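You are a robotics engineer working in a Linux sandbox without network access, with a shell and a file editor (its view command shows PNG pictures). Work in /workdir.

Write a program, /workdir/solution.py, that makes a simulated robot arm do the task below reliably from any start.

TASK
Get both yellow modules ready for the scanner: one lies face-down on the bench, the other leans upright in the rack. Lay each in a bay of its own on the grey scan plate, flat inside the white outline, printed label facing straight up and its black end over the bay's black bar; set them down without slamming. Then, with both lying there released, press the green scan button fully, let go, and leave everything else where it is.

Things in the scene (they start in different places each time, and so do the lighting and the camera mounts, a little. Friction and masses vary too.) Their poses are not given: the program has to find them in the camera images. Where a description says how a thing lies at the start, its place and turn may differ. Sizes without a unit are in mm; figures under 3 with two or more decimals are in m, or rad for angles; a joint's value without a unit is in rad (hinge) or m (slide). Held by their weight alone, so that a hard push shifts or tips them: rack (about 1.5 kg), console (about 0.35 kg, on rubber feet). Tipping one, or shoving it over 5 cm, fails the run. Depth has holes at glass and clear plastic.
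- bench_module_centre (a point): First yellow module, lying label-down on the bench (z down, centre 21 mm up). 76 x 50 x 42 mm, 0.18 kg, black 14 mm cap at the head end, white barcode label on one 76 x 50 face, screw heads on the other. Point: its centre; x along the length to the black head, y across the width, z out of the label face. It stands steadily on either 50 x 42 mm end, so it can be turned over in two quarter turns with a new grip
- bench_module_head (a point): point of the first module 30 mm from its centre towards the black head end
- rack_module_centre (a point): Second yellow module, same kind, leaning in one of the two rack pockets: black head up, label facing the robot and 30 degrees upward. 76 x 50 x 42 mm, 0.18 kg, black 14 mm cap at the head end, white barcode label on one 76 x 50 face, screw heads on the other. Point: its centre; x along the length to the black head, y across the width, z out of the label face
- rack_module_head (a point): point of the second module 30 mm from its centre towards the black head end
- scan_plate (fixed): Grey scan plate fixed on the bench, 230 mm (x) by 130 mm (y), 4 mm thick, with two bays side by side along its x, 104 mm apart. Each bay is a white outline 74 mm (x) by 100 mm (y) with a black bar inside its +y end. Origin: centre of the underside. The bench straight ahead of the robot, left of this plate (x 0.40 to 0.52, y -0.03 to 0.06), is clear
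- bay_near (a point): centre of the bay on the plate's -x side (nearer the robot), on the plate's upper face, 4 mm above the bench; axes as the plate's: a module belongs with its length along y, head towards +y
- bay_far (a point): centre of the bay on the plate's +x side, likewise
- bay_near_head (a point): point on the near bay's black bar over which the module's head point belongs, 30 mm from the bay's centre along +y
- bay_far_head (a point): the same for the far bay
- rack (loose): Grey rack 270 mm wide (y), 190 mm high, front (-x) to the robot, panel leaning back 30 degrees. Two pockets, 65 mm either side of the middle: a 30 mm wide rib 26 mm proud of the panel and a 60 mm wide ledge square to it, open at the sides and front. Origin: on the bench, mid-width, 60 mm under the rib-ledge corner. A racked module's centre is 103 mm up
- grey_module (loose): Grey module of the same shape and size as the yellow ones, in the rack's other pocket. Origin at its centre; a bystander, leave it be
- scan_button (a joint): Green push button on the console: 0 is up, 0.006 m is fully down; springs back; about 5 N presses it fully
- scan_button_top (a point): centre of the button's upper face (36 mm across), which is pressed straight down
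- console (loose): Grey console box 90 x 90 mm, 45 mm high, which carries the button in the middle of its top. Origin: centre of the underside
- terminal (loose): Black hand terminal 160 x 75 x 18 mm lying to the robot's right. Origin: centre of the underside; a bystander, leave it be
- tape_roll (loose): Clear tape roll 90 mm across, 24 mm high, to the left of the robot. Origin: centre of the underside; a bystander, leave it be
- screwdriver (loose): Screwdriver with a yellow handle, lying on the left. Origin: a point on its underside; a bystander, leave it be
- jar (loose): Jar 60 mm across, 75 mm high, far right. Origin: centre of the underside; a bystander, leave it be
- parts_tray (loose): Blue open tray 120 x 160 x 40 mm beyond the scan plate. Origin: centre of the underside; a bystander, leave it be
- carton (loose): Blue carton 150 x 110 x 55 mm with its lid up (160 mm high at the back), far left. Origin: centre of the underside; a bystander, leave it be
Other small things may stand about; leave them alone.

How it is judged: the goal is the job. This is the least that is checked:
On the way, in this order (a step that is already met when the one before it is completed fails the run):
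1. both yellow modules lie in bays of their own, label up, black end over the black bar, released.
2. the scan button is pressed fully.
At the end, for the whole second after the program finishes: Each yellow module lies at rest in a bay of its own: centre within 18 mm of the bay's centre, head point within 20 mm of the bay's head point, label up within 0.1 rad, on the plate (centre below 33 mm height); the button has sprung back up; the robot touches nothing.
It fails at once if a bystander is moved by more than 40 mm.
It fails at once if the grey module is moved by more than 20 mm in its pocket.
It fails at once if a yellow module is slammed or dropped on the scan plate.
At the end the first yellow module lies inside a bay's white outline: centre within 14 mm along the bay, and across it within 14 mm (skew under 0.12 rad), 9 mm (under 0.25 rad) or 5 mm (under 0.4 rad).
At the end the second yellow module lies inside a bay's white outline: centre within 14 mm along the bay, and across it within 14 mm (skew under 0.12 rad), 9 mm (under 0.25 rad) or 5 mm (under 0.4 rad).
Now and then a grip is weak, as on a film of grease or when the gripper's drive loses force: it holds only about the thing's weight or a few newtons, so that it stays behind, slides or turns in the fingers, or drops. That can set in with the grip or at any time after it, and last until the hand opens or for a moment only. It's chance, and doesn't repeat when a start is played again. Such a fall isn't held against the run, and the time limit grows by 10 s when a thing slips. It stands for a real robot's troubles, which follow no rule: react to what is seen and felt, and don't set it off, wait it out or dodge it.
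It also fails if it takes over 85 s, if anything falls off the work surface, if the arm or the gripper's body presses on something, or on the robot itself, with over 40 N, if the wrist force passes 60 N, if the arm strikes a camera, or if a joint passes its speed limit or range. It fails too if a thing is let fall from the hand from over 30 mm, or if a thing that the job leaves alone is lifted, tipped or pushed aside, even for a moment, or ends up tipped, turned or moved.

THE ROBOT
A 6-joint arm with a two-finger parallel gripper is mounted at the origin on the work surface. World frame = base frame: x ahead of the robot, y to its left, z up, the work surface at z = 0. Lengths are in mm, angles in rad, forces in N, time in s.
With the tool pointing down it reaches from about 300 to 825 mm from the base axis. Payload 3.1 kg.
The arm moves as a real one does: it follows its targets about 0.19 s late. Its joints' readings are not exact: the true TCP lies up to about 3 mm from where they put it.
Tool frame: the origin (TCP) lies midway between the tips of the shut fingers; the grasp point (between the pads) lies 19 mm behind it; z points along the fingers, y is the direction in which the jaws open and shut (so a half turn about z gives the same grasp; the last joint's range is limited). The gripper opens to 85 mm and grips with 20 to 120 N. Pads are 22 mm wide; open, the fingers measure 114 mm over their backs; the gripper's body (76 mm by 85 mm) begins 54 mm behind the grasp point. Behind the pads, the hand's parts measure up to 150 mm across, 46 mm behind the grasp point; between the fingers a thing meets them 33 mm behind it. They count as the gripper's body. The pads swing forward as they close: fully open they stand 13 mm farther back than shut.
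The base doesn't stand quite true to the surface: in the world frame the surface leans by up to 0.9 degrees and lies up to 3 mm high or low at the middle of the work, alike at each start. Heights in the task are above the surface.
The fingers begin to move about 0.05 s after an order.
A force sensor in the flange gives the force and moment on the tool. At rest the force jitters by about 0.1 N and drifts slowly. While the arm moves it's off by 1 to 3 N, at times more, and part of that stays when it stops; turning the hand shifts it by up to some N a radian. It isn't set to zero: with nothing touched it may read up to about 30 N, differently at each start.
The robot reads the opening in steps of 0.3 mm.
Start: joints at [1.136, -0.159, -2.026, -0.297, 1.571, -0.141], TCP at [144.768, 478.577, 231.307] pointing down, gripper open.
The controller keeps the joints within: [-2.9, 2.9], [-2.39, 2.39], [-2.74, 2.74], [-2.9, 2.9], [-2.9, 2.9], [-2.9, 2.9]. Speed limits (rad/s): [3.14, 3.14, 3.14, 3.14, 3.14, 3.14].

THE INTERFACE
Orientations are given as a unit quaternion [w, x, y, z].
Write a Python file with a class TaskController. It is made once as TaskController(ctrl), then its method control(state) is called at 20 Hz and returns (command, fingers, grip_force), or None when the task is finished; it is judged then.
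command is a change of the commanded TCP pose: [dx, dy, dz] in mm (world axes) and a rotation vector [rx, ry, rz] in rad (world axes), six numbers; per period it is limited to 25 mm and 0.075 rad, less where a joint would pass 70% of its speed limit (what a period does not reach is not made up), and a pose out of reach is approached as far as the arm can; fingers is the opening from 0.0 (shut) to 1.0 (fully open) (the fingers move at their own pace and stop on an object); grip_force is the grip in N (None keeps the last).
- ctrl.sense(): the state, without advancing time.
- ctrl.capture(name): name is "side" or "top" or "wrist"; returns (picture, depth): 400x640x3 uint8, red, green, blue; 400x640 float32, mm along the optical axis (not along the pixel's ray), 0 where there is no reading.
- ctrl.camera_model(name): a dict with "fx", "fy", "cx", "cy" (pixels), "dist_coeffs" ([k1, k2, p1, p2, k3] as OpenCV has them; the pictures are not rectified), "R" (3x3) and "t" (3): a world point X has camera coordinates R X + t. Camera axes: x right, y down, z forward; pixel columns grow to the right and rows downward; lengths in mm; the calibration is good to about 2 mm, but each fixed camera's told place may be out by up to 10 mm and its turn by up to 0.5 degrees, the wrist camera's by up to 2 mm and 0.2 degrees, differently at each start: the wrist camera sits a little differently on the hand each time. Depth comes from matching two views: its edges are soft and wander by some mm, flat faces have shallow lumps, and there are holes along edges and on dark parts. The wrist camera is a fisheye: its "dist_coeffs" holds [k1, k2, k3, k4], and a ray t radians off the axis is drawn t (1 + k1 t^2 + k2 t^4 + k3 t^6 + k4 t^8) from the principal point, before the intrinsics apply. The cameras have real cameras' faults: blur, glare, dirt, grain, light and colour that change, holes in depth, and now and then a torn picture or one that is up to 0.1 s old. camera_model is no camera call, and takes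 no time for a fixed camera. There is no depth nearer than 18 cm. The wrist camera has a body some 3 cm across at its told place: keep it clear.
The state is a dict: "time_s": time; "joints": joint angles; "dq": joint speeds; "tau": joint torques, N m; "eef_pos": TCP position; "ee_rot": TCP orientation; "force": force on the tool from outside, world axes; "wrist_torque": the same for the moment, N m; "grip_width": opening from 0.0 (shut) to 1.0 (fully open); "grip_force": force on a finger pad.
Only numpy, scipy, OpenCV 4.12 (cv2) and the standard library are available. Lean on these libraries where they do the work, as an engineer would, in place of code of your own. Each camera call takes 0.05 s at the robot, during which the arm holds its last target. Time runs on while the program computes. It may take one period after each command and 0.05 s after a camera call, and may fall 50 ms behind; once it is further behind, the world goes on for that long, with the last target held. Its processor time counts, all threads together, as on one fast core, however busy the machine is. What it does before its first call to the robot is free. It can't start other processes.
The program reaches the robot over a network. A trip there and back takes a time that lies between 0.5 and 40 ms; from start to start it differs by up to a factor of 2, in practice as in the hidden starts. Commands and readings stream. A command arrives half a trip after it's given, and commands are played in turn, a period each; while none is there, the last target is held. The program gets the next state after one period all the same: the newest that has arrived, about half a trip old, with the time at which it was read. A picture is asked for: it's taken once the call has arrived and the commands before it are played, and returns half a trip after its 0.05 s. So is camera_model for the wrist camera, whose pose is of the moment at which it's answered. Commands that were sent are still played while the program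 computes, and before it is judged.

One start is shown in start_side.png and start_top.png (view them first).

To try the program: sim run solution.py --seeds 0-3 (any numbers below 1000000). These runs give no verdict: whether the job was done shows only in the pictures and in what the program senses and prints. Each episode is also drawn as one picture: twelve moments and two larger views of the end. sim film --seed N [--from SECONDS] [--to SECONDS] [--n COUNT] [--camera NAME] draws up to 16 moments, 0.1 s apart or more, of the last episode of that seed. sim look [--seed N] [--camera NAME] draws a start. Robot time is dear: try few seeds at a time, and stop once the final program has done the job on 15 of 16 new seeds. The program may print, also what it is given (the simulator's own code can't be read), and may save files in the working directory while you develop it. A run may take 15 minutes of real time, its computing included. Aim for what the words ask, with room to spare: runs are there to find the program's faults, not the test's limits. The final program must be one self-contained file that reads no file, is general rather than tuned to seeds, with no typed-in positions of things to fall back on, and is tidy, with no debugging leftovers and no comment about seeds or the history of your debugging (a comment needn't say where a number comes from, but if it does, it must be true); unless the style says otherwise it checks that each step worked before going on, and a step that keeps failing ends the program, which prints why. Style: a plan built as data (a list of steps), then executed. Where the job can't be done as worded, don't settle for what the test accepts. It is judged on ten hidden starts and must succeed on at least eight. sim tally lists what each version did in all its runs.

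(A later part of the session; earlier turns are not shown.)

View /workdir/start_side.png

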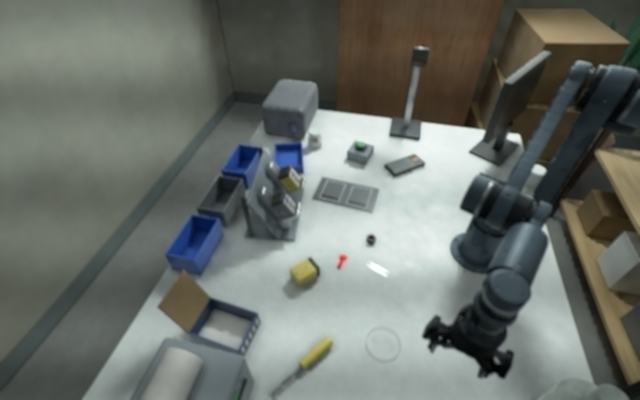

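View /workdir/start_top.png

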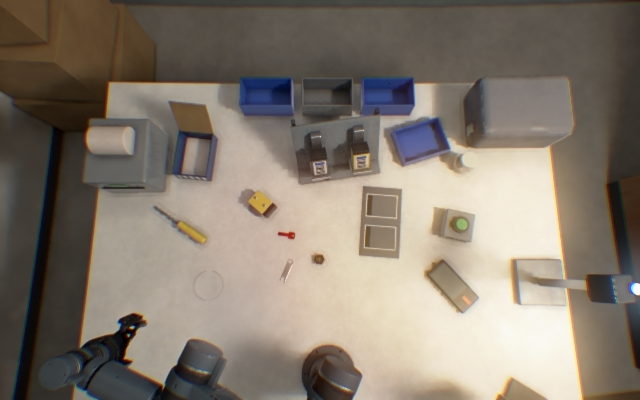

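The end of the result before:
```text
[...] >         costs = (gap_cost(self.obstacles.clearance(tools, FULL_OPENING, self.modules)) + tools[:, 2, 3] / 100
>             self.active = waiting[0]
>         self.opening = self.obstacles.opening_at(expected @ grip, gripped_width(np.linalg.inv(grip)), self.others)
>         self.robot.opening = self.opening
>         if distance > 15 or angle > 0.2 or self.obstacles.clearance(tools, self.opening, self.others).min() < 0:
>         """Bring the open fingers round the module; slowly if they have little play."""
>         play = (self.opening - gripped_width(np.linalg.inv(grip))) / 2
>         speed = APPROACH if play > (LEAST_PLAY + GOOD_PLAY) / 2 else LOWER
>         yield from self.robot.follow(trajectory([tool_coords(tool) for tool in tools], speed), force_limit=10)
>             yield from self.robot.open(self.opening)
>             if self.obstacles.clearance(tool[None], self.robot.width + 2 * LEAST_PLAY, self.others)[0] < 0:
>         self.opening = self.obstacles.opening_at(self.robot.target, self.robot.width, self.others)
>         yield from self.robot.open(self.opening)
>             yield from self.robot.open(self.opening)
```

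```bash
cd /workdir; export OPENBLAS_NUM_THREADS=1; md5sum solution.py; sim run solution.py --seeds 3000-3003 | tee final1.txt; python3 dev/films.py 3000 3001 3002 3003
```

View /workdir/m.png

```text
79df2e24d022dc3c385161dcd8c0dfbf  solution.py
seed 3000: ran (58.69 s, 4.47 s of it while the program computed)
  peaks (forces smoothed over 0.04 s; joint_speed as a share of its limit): {'wrist_N': 13.5, 'joint_speed': 0.57}
  printed:
    lay the modules in the bays: pick it up: it is slipping in the fingers; trying again
    module 1 lies -3.9 mm along and -2.6 mm across its bay, turned by 0.00 rad
    module 2 lies +0.4 mm along and -2.4 mm across its bay, turned by 0.00 rad
    Done: both modules lie in their bays and the scan button was pressed.
seed 3001: ran (54.13 s, 4.39 s of it while the program computed)
  peaks (forces smoothed over 0.04 s; joint_speed as a share of its limit): {'wrist_N': 15.64, 'joint_speed': 0.56}
  printed:
    the grip feels weak; gripping again
    module 1 lies +0.2 mm along and +0.4 mm across its bay, turned by 0.01 rad
    module 2 lies +2.1 mm along and -0.2 mm across its bay, turned by 0.00 rad
    Done: both modules lie in their bays and the scan button was pressed.
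seed 3002: ran (48.41 s, 4.09 s of it while the program computed)
  peaks (forces smoothed over 0.04 s; joint_speed as a share of its limit): {'wrist_N': 15.27, 'joint_speed': 0.51}
  printed:
    module 1 lies +0.4 mm along and -1.1 mm across its bay, turned by 0.01 rad
    module 2 lies +2.7 mm along and -1.4 mm across its bay, turned by 0.00 rad
    Done: both modules lie in their bays and the scan button was pressed.
seed 3003: ran (61.63 s, 4.08 s of it while the program computed)
  peaks (forces smoothed over 0.04 s; joint_speed as a share of its limit): {'wrist_N': 14.45, 'joint_speed': 0.57}
  printed:
    module 1 lies +3.1 mm along and +1.1 mm across its bay, turned by 0.00 rad
    module 2 lies +3.3 mm along and +0.7 mm across its bay, turned by 0.00 rad
    Done: both modules lie in their bays and the scan button was pressed.
seed 3000 drawn, picture: /workdir/pics/film_47_3000.png
seed 3001 drawn, picture: /workdir/pics/film_47_3001.png
seed 3002 drawn, picture: /workdir/pics/film_47_3002.png
seed 3003 drawn, picture: /workdir/pics/film_47_3003.png
4 run
```

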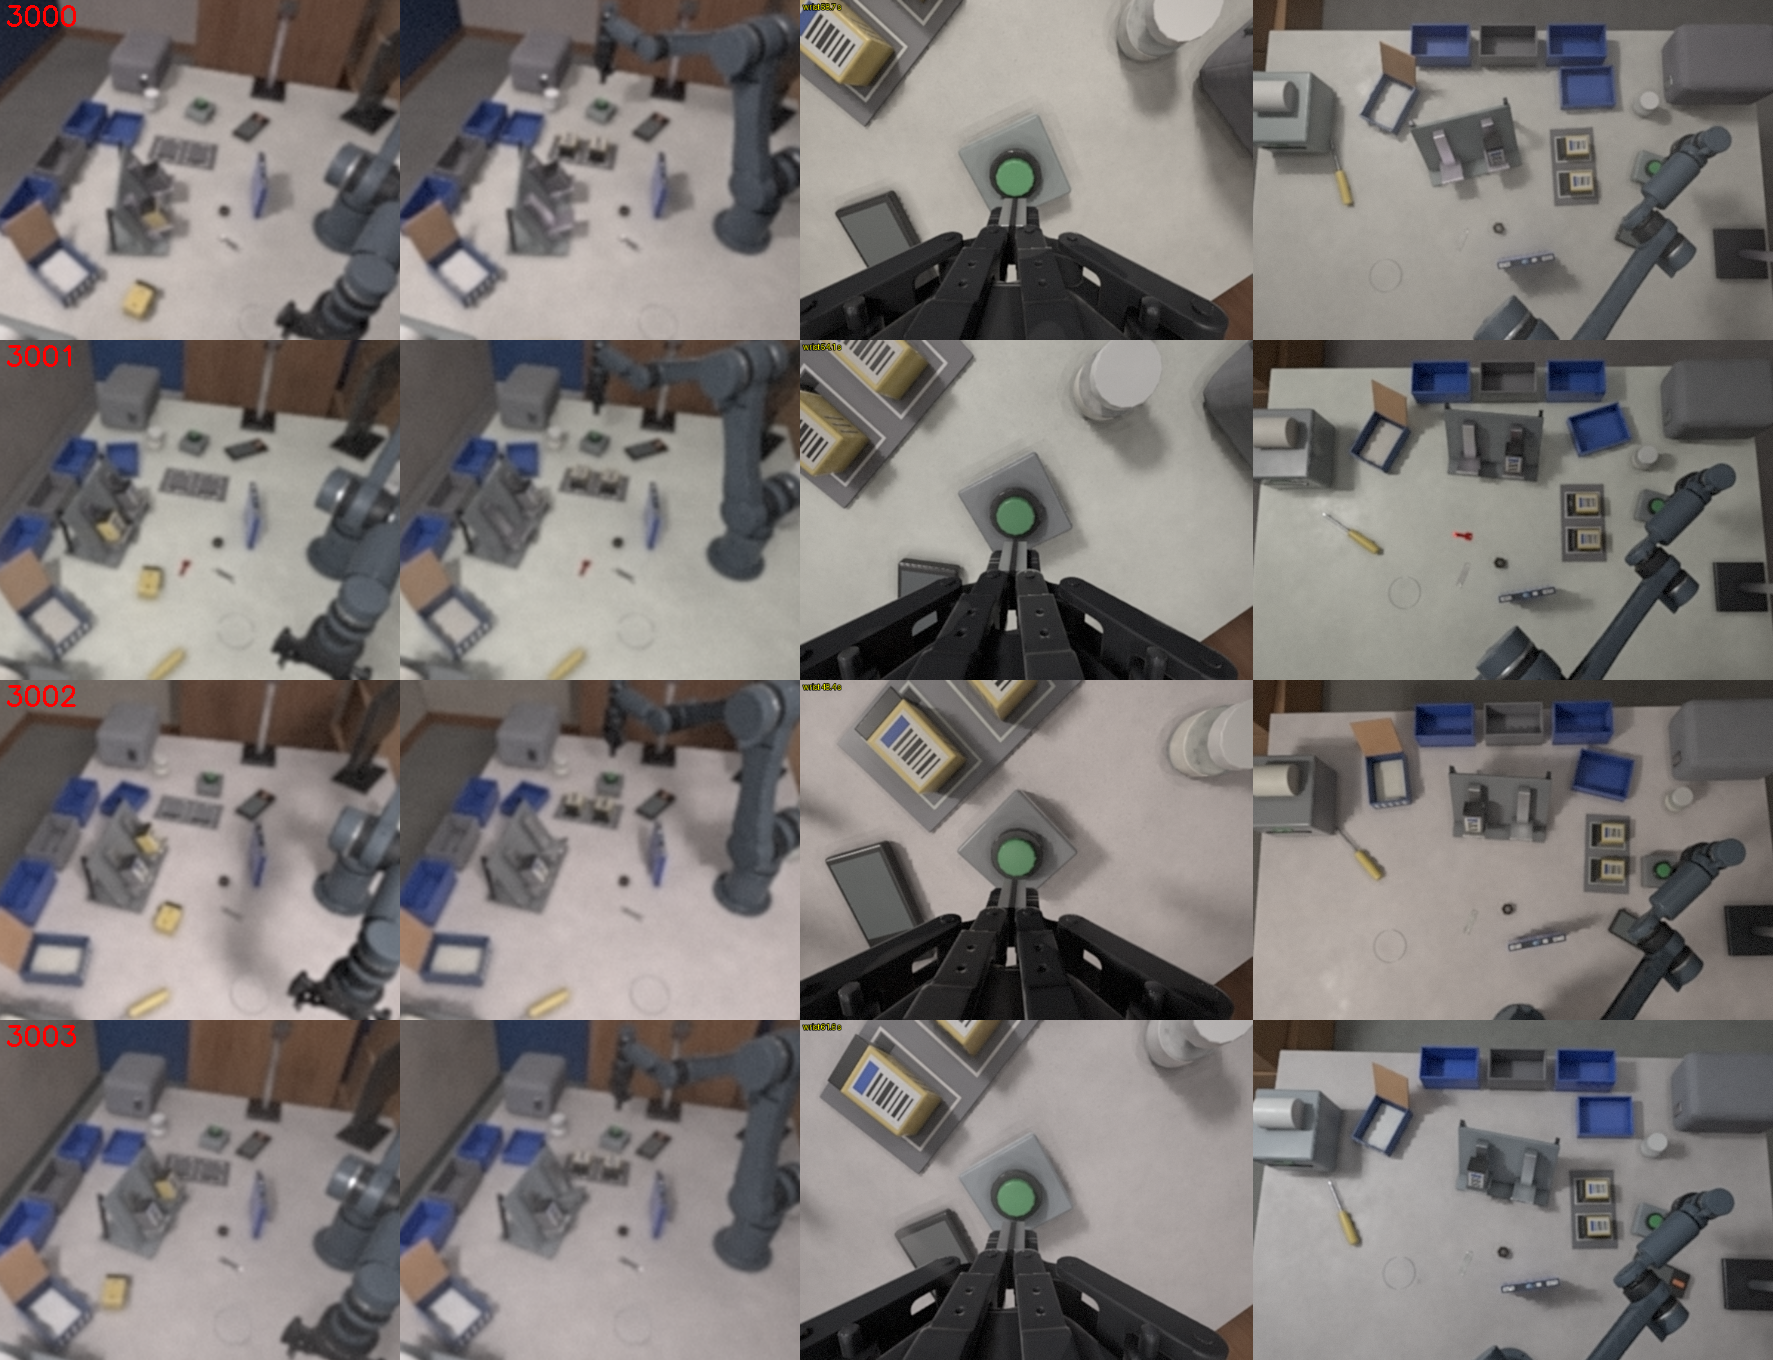

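```bash
cd /workdir; export OPENBLAS_NUM_THREADS=1; sim run solution.py --seeds 3004-3007 | tee final2.txt; python3 dev/films.py 3004 3005 3006 3007; sim tally | tail -1
```

View /workdir/m.png

```text
seed 3004: ran (50.81 s, 3.77 s of it while the program computed)
  peaks (forces smoothed over 0.04 s; joint_speed as a share of its limit): {'wrist_N': 16.97, 'joint_speed': 0.54}
  printed:
    module 1 lies -1.0 mm along and -1.6 mm across its bay, turned by 0.01 rad
    module 2 lies -1.8 mm along and -1.9 mm across its bay, turned by 0.01 rad
    Done: both modules lie in their bays and the scan button was pressed.
seed 3005: ran (49.03 s, 3.54 s of it while the program computed)
  peaks (forces smoothed over 0.04 s; joint_speed as a share of its limit): {'wrist_N': 15.45, 'joint_speed': 0.57}
  printed:
    module 1 lies -0.9 mm along and -1.9 mm across its bay, turned by 0.02 rad
    module 2 lies +0.2 mm along and -1.3 mm across its bay, turned by 0.01 rad
    Done: both modules lie in their bays and the scan button was pressed.
seed 3006: ran (65.82 s, 5.88 s of it while the program computed)
  peaks (forces smoothed over 0.04 s; joint_speed as a share of its limit): {'wrist_N': 16.24, 'joint_speed': 0.5}
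  printed:
    lay the modules in the bays: lower it: it has turned in the fingers; trying again
    module 1 lies +1.9 mm along and -1.3 mm across its bay, turned by 0.00 rad
    module 2 lies +0.6 mm along and -0.8 mm across its bay, turned by 0.01 rad
    Done: both modules lie in their bays and the scan button was pressed.
seed 3007: ran (50.02 s, 3.71 s of it while the program computed)
  peaks (forces smoothed over 0.04 s; joint_speed as a share of its limit): {'wrist_N': 14.85, 'joint_speed': 0.56}
  printed:
    module 1 lies -1.3 mm along and -3.0 mm across its bay, turned by 0.01 rad
    module 2 lies +0.3 mm along and -3.9 mm across its bay, turned by 0.00 rad
    Done: both modules lie in their bays and the scan button was pressed.
seed 3004 drawn, picture: /workdir/pics/film_51_3004.png
seed 3005 drawn, picture: /workdir/pics/film_51_3005.png
seed 3006 drawn, picture: /workdir/pics/film_51_3006.png
seed 3007 drawn, picture: /workdir/pics/film_51_3007.png
4 run
version 11, solution.py as it stands: 8 runs, on seeds 3000-3007; peak wrist force 17 N, highest fall 2 mm, largest shift of a thing to be left alone 1 mm
```

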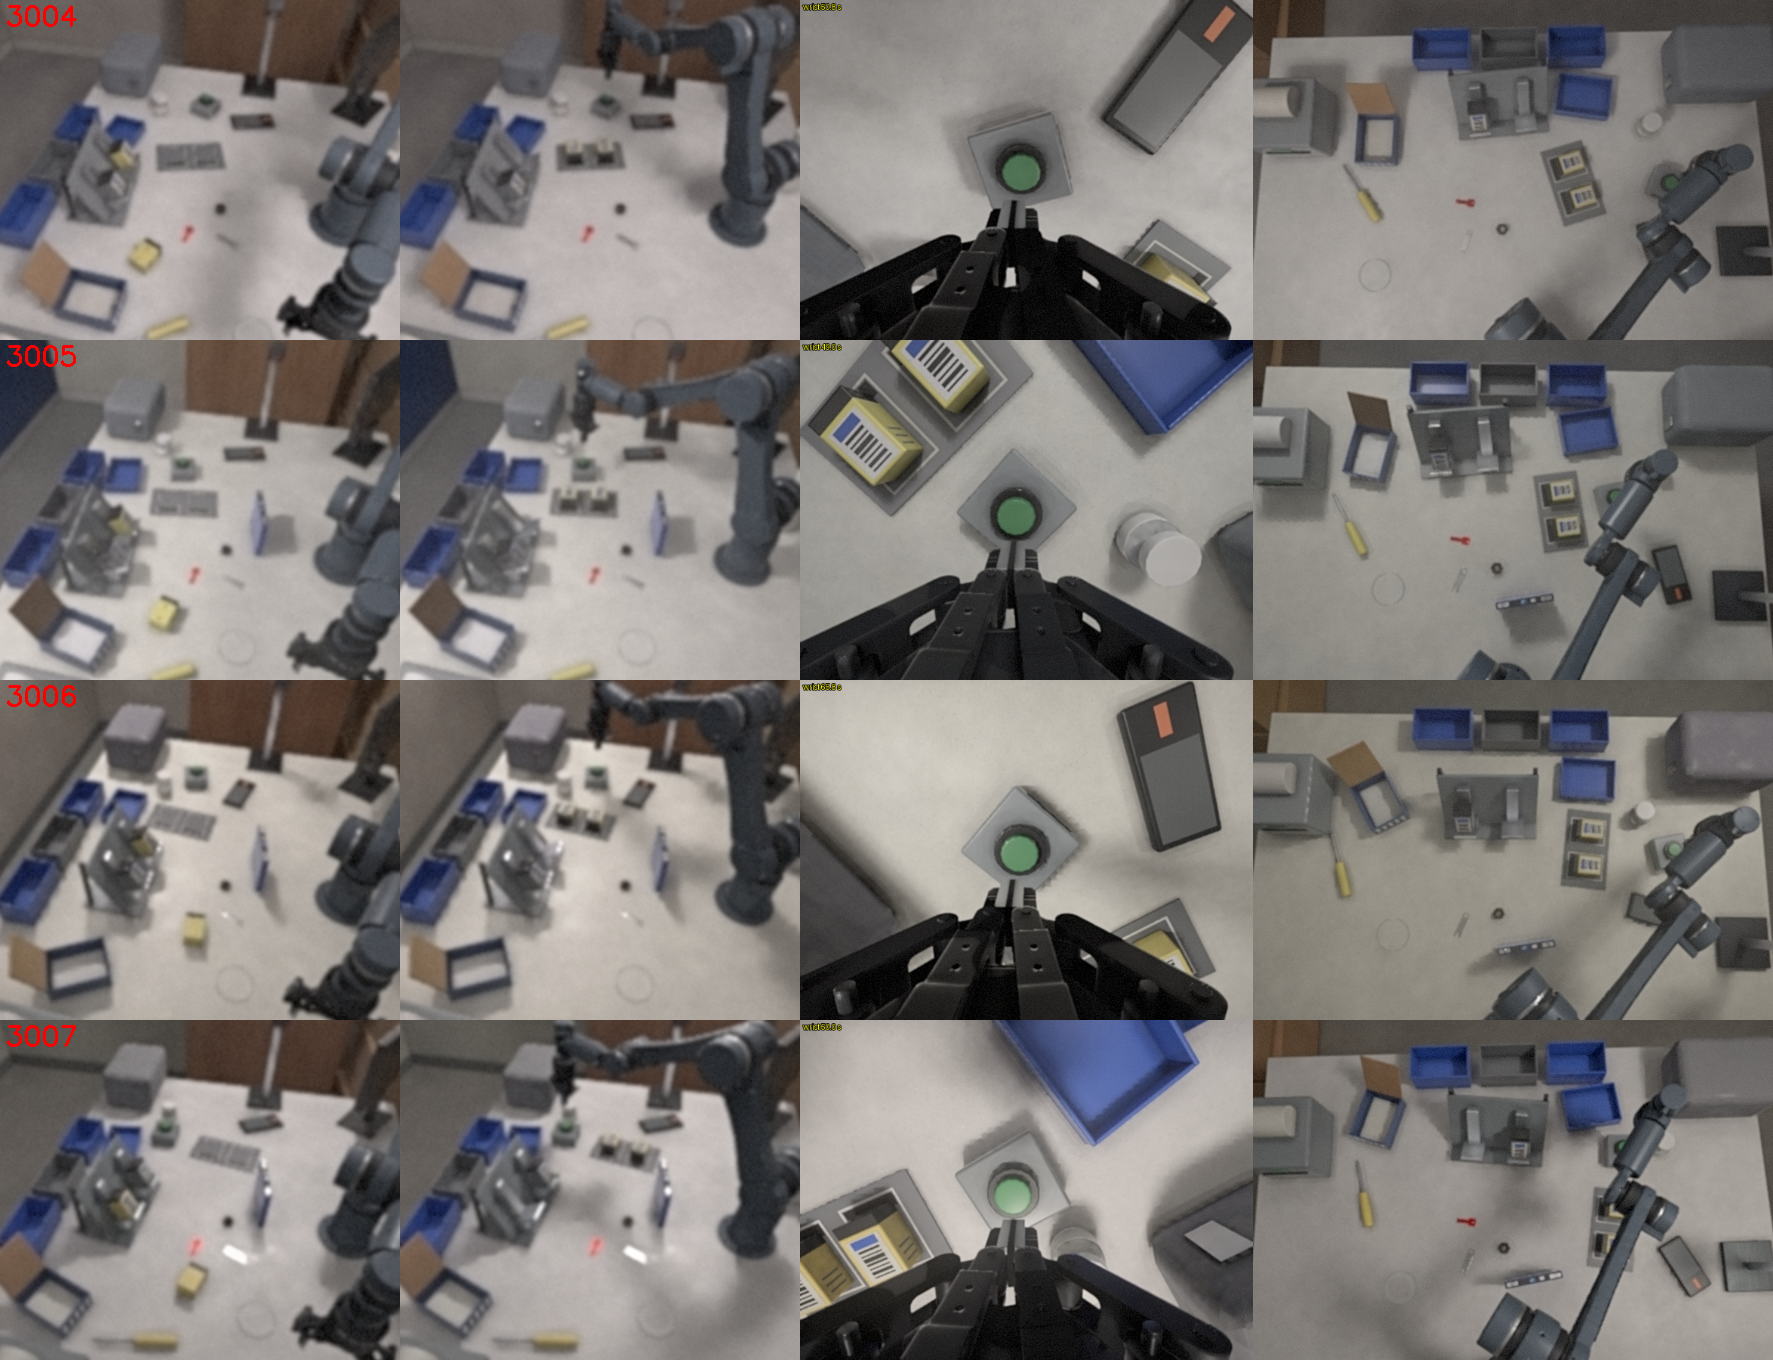

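```bash
cd /workdir; export OPENBLAS_NUM_THREADS=1; sim run solution.py --seeds 3008-3011 | tee final3.txt; python3 dev/films.py 3008 3009 3010 3011; sim tally | tail -1
```

View /workdir/m.png

```text
seed 3008: ran (51.9 s, 3.91 s of it while the program computed)
  peaks (forces smoothed over 0.04 s; joint_speed as a share of its limit): {'wrist_N': 18.01, 'joint_speed': 0.57}
  printed:
    module 1 lies -3.8 mm along and -0.3 mm across its bay, turned by 0.00 rad
    module 2 lies -1.5 mm along and -1.0 mm across its bay, turned by 0.02 rad
    Done: both modules lie in their bays and the scan button was pressed.
seed 3009: ran (49.27 s, 3.79 s of it while the program computed)
  peaks (forces smoothed over 0.04 s; joint_speed as a share of its limit): {'wrist_N': 13.67, 'joint_speed': 0.58}
  printed:
    module 1 lies +0.3 mm along and -0.8 mm across its bay, turned by 0.00 rad
    module 2 lies +2.8 mm along and -1.1 mm across its bay, turned by 0.00 rad
    Done: both modules lie in their bays and the scan button was pressed.
seed 3010: ran (50.03 s, 3.32 s of it while the program computed)
  peaks (forces smoothed over 0.04 s; joint_speed as a share of its limit): {'wrist_N': 15.5, 'joint_speed': 0.59}
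  printed:
    module 1 lies +2.1 mm along and -1.3 mm across its bay, turned by 0.00 rad
    module 2 lies +3.1 mm along and -0.7 mm across its bay, turned by 0.01 rad
    Done: both modules lie in their bays and the scan button was pressed.
seed 3011: ran (58.12 s, 4.11 s of it while the program computed)
  peaks (forces smoothed over 0.04 s; joint_speed as a share of its limit): {'wrist_N': 13.26, 'joint_speed': 0.55}
  printed:
    lay the modules in the bays: pick it up: it has slipped out of the fingers; trying again
    module 1 lies -1.8 mm along and -2.8 mm across its bay, turned by 0.01 rad
    module 2 lies -1.6 mm along and -2.6 mm across its bay, turned by 0.01 rad
    Done: both modules lie in their bays and the scan button was pressed.
seed 3008 drawn, picture: /workdir/pics/film_55_3008.png
seed 3009 drawn, picture: /workdir/pics/film_55_3009.png
seed 3010 drawn, picture: /workdir/pics/film_55_3010.png
seed 3011 drawn, picture: /workdir/pics/film_55_3011.png
4 run
version 11, solution.py as it stands: 12 runs, on seeds 3000-3011; peak wrist force 18 N, highest fall 2 mm, largest shift of a thing to be left alone 1 mm
```

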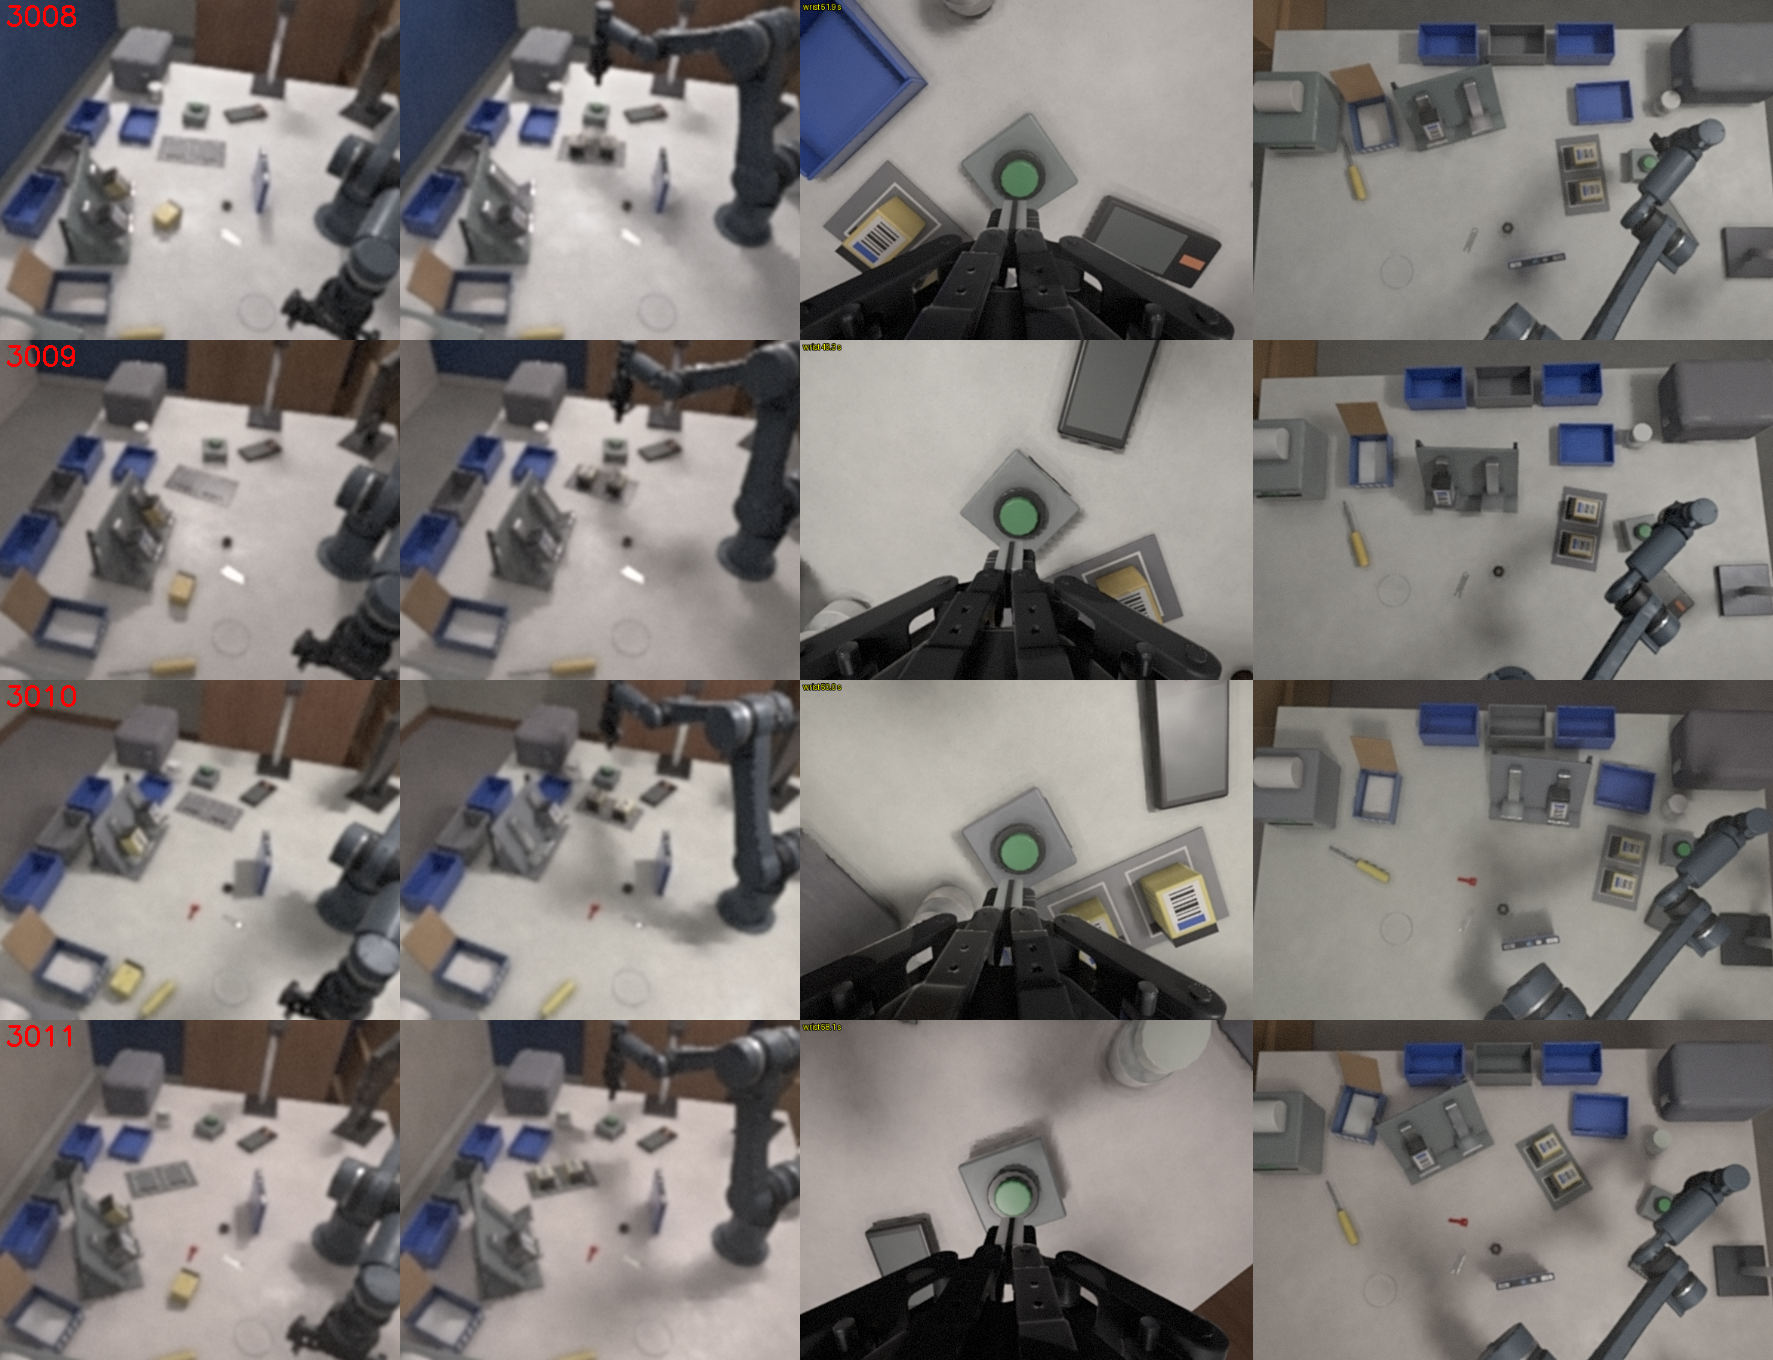

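```bash
cd /workdir; export OPENBLAS_NUM_THREADS=1; sim run solution.py --seeds 3012-3015 | tee final4.txt; python3 dev/films.py 3012 3013 3014 3015; sim tally; md5sum solution.py
```

View /workdir/m.png

```text
seed 3012: ran (51.66 s, 4.68 s of it while the program computed)
  peaks (forces smoothed over 0.04 s; joint_speed as a share of its limit): {'wrist_N': 17.06, 'joint_speed': 0.53}
  printed:
    module 1 lies -2.6 mm along and -0.6 mm across its bay, turned by 0.01 rad
    module 2 lies +1.6 mm along and -2.4 mm across its bay, turned by 0.01 rad
    Done: both modules lie in their bays and the scan button was pressed.
seed 3013: ran (51.38 s, 3.78 s of it while the program computed)
  peaks (forces smoothed over 0.04 s; joint_speed as a share of its limit): {'wrist_N': 19.53, 'joint_speed': 0.56}
  printed:
    module 1 lies +2.1 mm along and -1.3 mm across its bay, turned by 0.01 rad
    module 2 lies +3.5 mm along and -1.3 mm across its bay, turned by 0.01 rad
    Done: both modules lie in their bays and the scan button was pressed.
seed 3014: ran (76.03 s, 6.16 s of it while the program computed)
  peaks (forces smoothed over 0.04 s; joint_speed as a share of its limit): {'wrist_N': 12.4, 'joint_speed': 0.48}
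  printed:
    lay the modules in the bays: pick it up: it has slipped out of the fingers; trying again
    lay the modules in the bays: pick it up: it is slipping in the fingers; trying again
    module 1 lies +1.9 mm along and -2.5 mm across its bay, turned by 0.01 rad
    module 2 lies +0.8 mm along and -2.9 mm across its bay, turned by 0.00 rad
    Done: both modules lie in their bays and the scan button was pressed.
seed 3015: ran (50.43 s, 3.44 s of it while the program computed)
  peaks (forces smoothed over 0.04 s; joint_speed as a share of its limit): {'wrist_N': 16.44, 'joint_speed': 0.49}
  printed:
    module 1 lies +1.6 mm along and -0.1 mm across its bay, turned by 0.01 rad
    module 2 lies +2.5 mm along and -0.1 mm across its bay, turned by 0.00 rad
    Done: both modules lie in their bays and the scan button was pressed.
seed 3012 drawn, picture: /workdir/pics/film_59_3012.png
seed 3013 drawn, picture: /workdir/pics/film_59_3013.png
seed 3014 drawn, picture: /workdir/pics/film_59_3014.png
seed 3015 drawn, picture: /workdir/pics/film_59_3015.png
4 run
version 1, dev/explore.py: 1 runs, on seeds 2; peak wrist force 2 N, highest fall 0 mm, largest shift of a thing to be left alone 0 mm
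version 2, dev/survey.py: 8 runs, on seeds 8-9,11,13,16,21,24,27; peak wrist force 2 N, highest fall 0 mm, largest shift of a thing to be left alone 0 mm
version 3, dev/traced.py: 1 runs, on seeds 8; peak wrist force 24 N, highest fall 0 mm, largest shift of a thing to be left alone 1 mm
version 4, dev/traced.py: 4 runs, on seeds 16,21,24,27; peak wrist force 14 N, highest fall 0 mm, largest shift of a thing to be left alone 1 mm
version 5, dev/traced.py: 4 runs, on seeds 100-103; peak wrist force 18 N, highest fall 0 mm, largest shift of a thing to be left alone 0 mm
version 6, dev/traced.py: 4 runs, on seeds 104-107; peak wrist force 18 N, highest fall 98 mm, largest shift of a thing to be left alone 0 mm
version 7, solution.py: 8 runs, on seeds 2000-2007; peak wrist force 17 N, highest fall 0 mm, largest shift of a thing to be left alone 0 mm
version 8, dev/traced.py: 9 runs, on seeds 309,316,329-330,335-336,344,347,2007; peak wrist force 3 N, highest fall 0 mm, largest shift of a thing to be left alone 0 mm
version 9, dev/traced.py: 3 runs, on seeds 309,336,2007; peak wrist force 17 N, highest fall 1 mm, largest shift of a thing to be left alone 0 mm
version 10, dev/traced.py: 1 runs, on seeds 347; peak wrist force 16 N, highest fall 0 mm, largest shift of a thing to be left alone 0 mm
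version 11, solution.py as it stands: 16 runs, on seeds 3000-3015; peak wrist force 20 N, highest fall 2 mm, largest shift of a thing to be left alone 1 mm
79df2e24d022dc3c385161dcd8c0dfbf  solution.py
```

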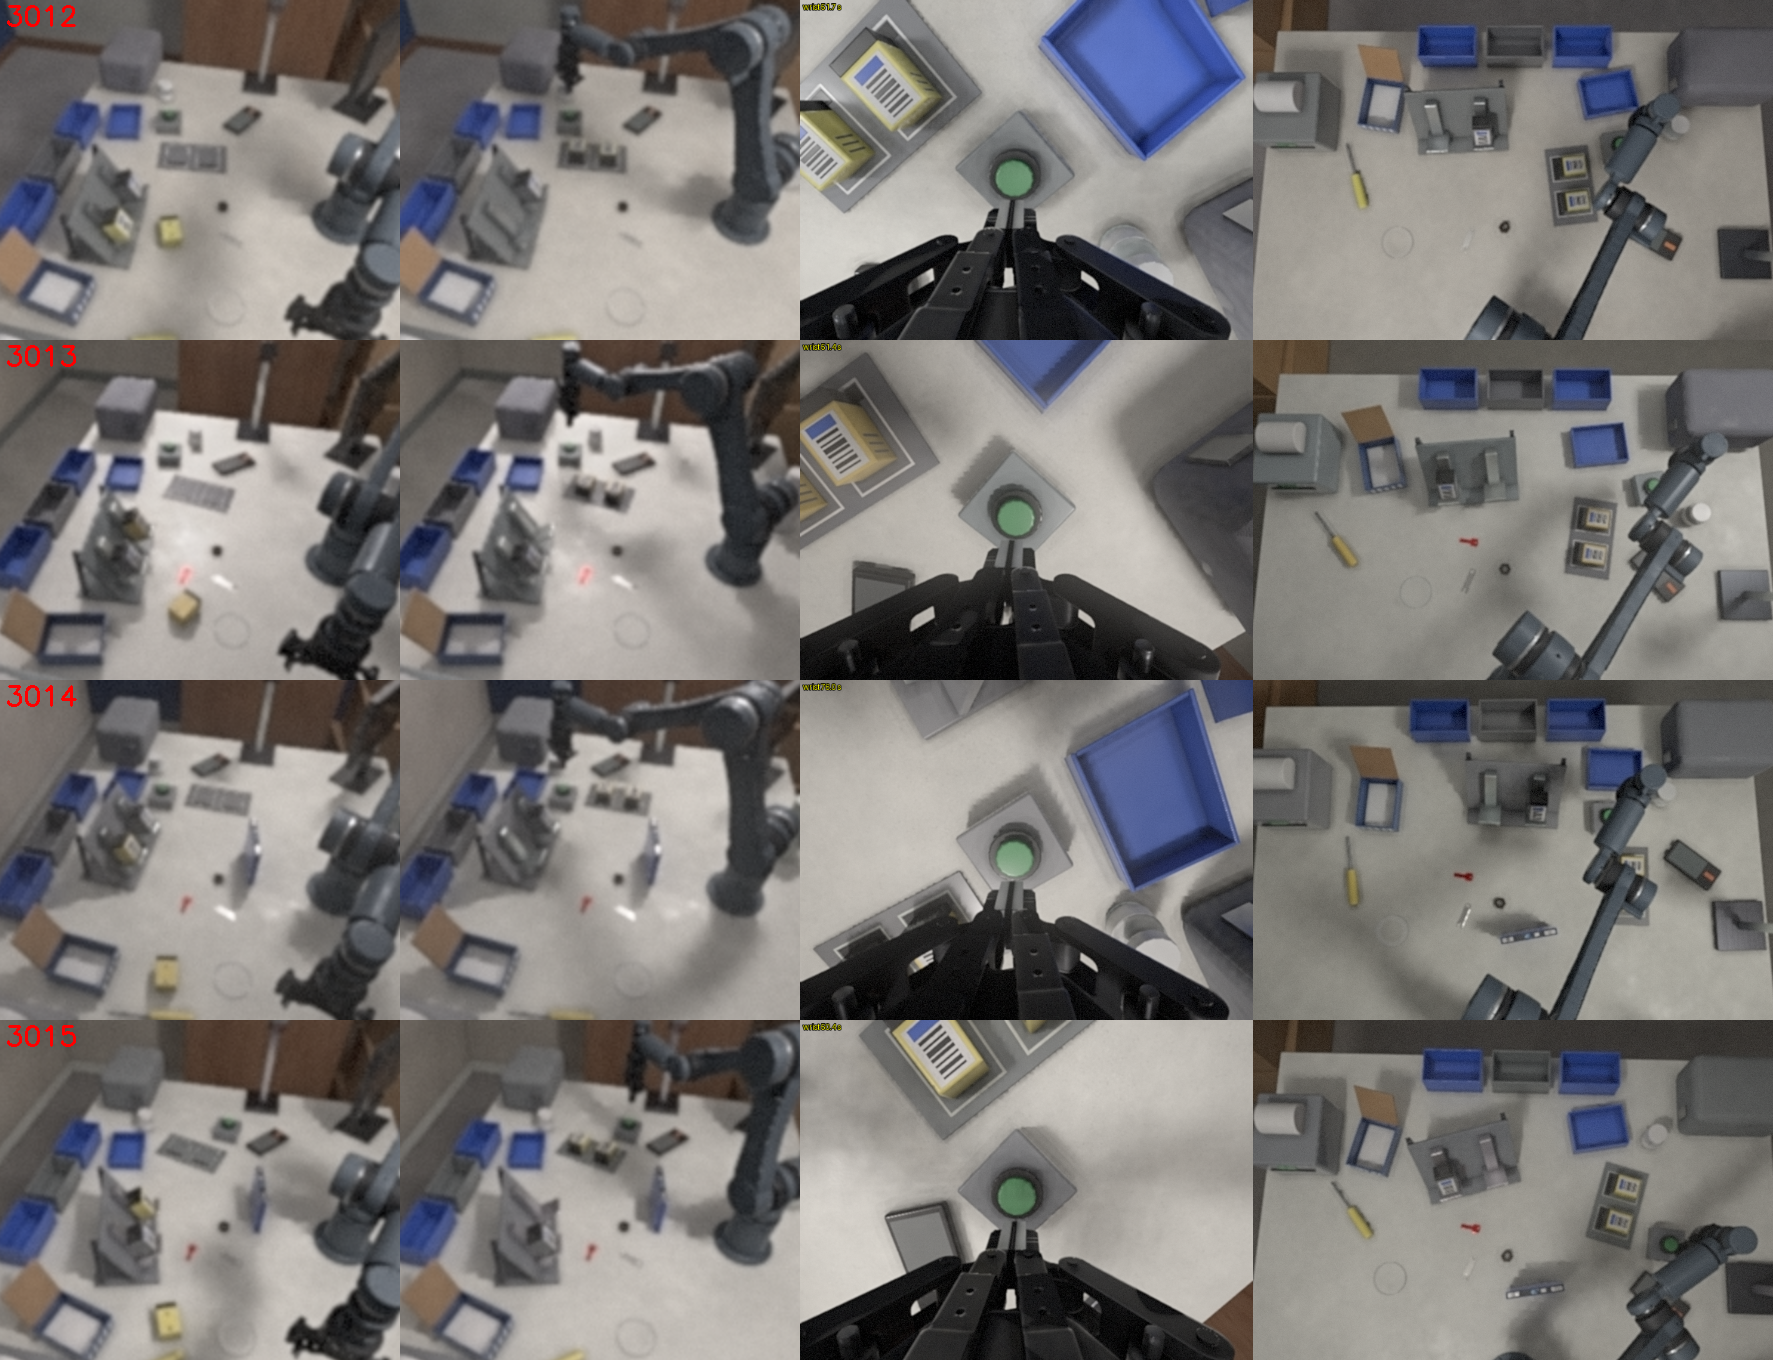

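```bash
cd /workdir; sim film --seed 3014 --from 67.5 --to 70.5 --n 4 --camera wrist; sim film --seed 3007 --from 41.5 --to 44.5 --n 4 --camera wrist; python3 - <<'E'
import glob,os,cv2,numpy as np
f=sorted(glob.glob('pics/*.png'),key=os.path.getmtime)[-2:]; print(f)
ims=[cv2.imread(x) for x in f]; cv2.imwrite('m.png',np.vstack([cv2.resize(i,(1400,int(i.shape[0]*1400/i.shape[1]))) for i in ims]))
E
```

View /workdir/m.png

```text
picture: /workdir/pics/part_0_3014.png
picture: /workdir/pics/part_1_3007.png
['pics/part_0_3014.png', 'pics/part_1_3007.png']
```

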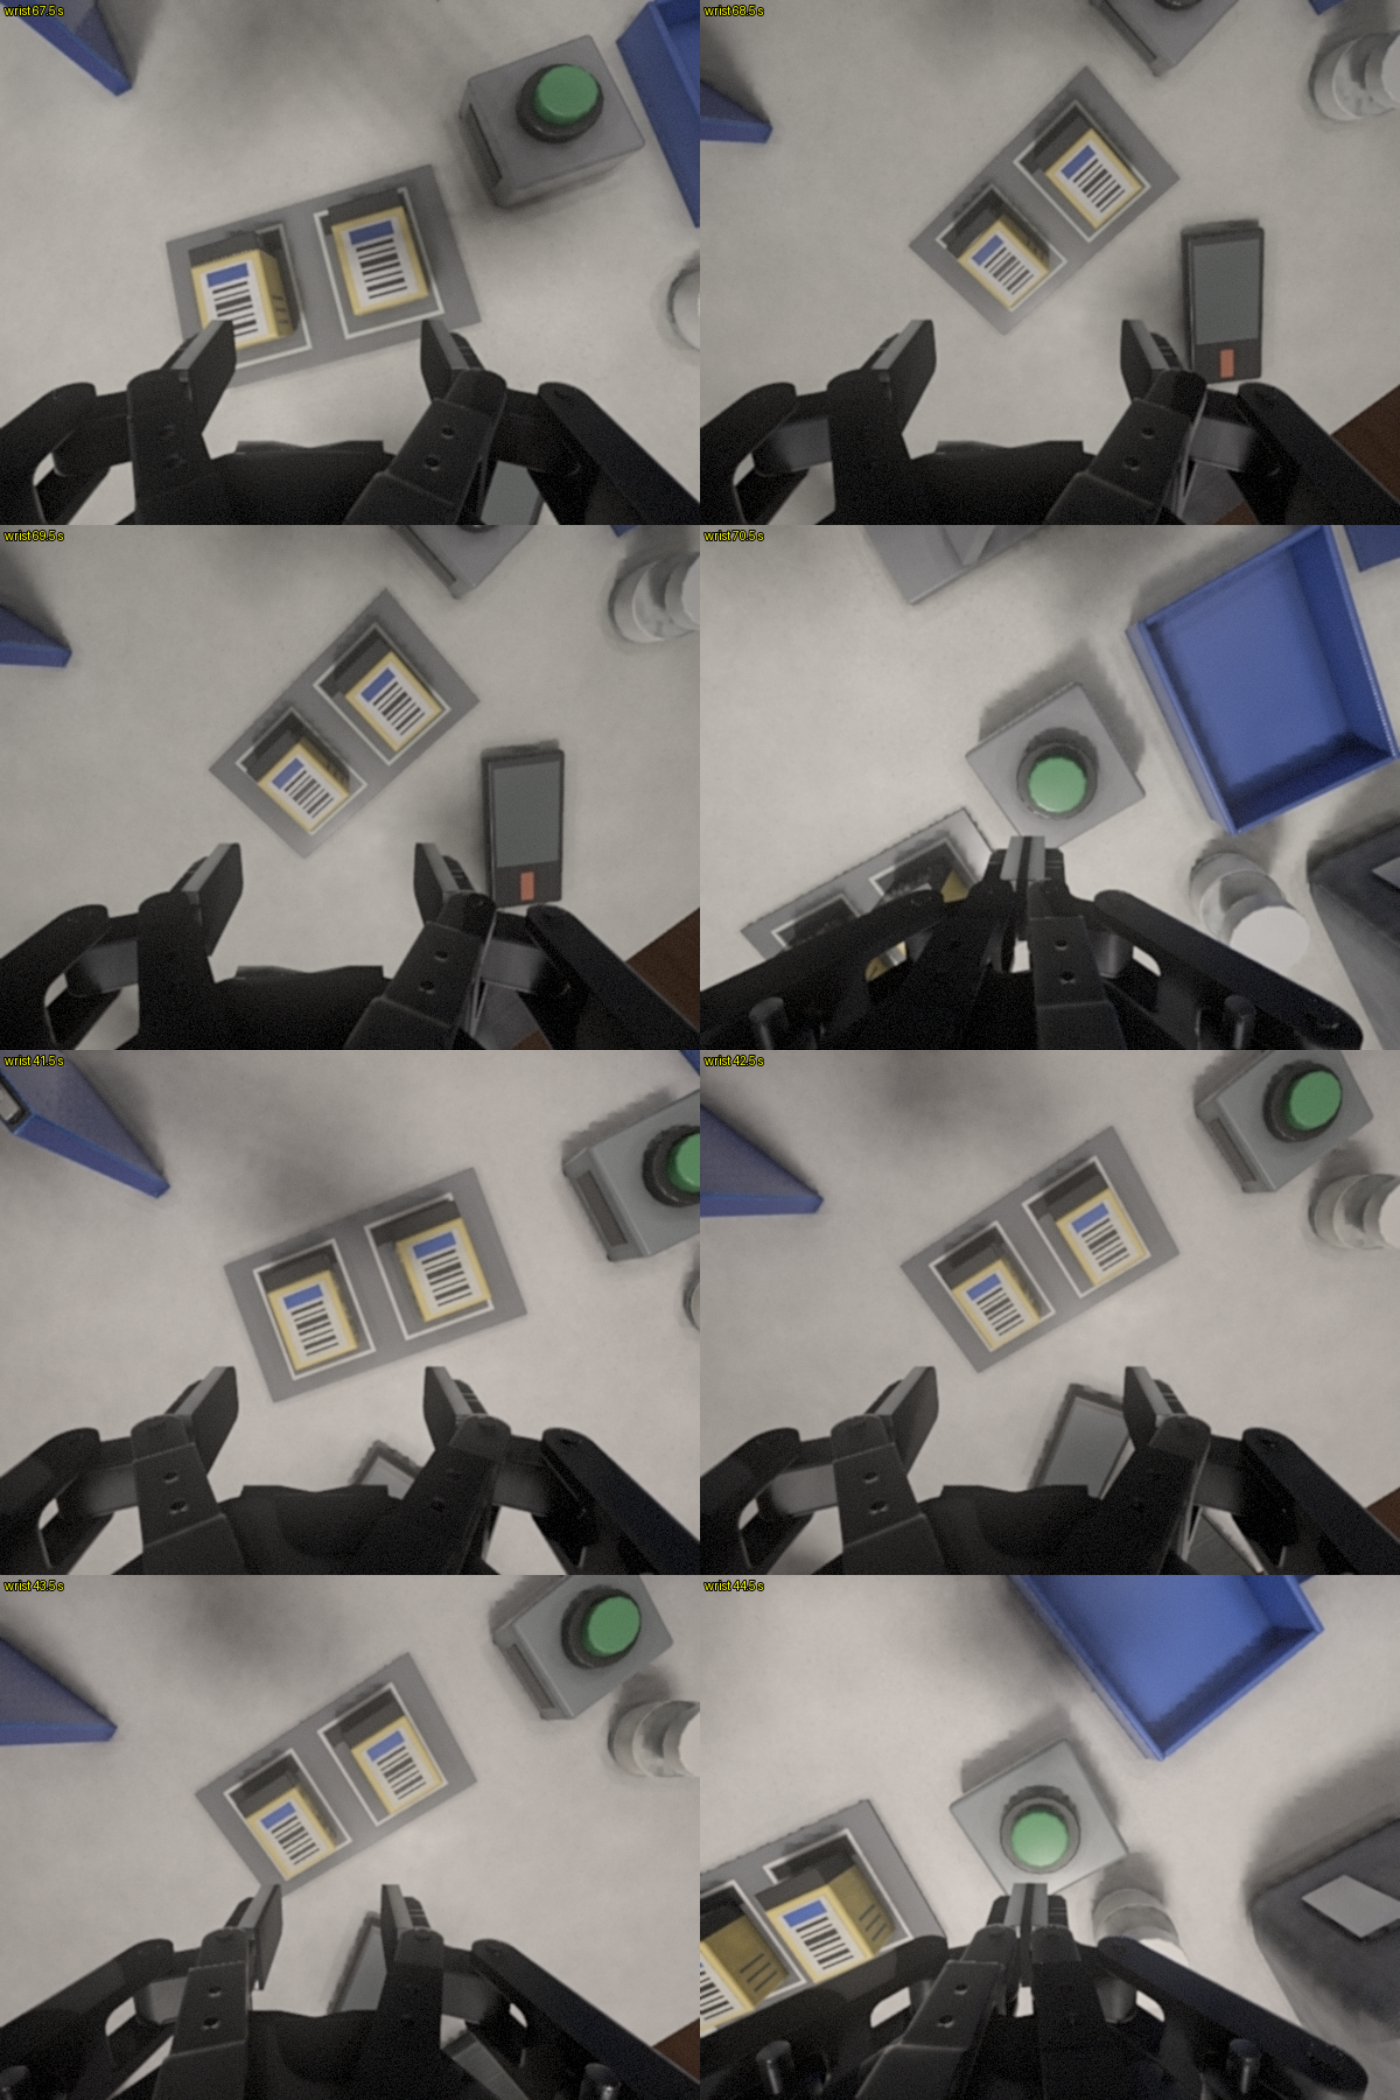

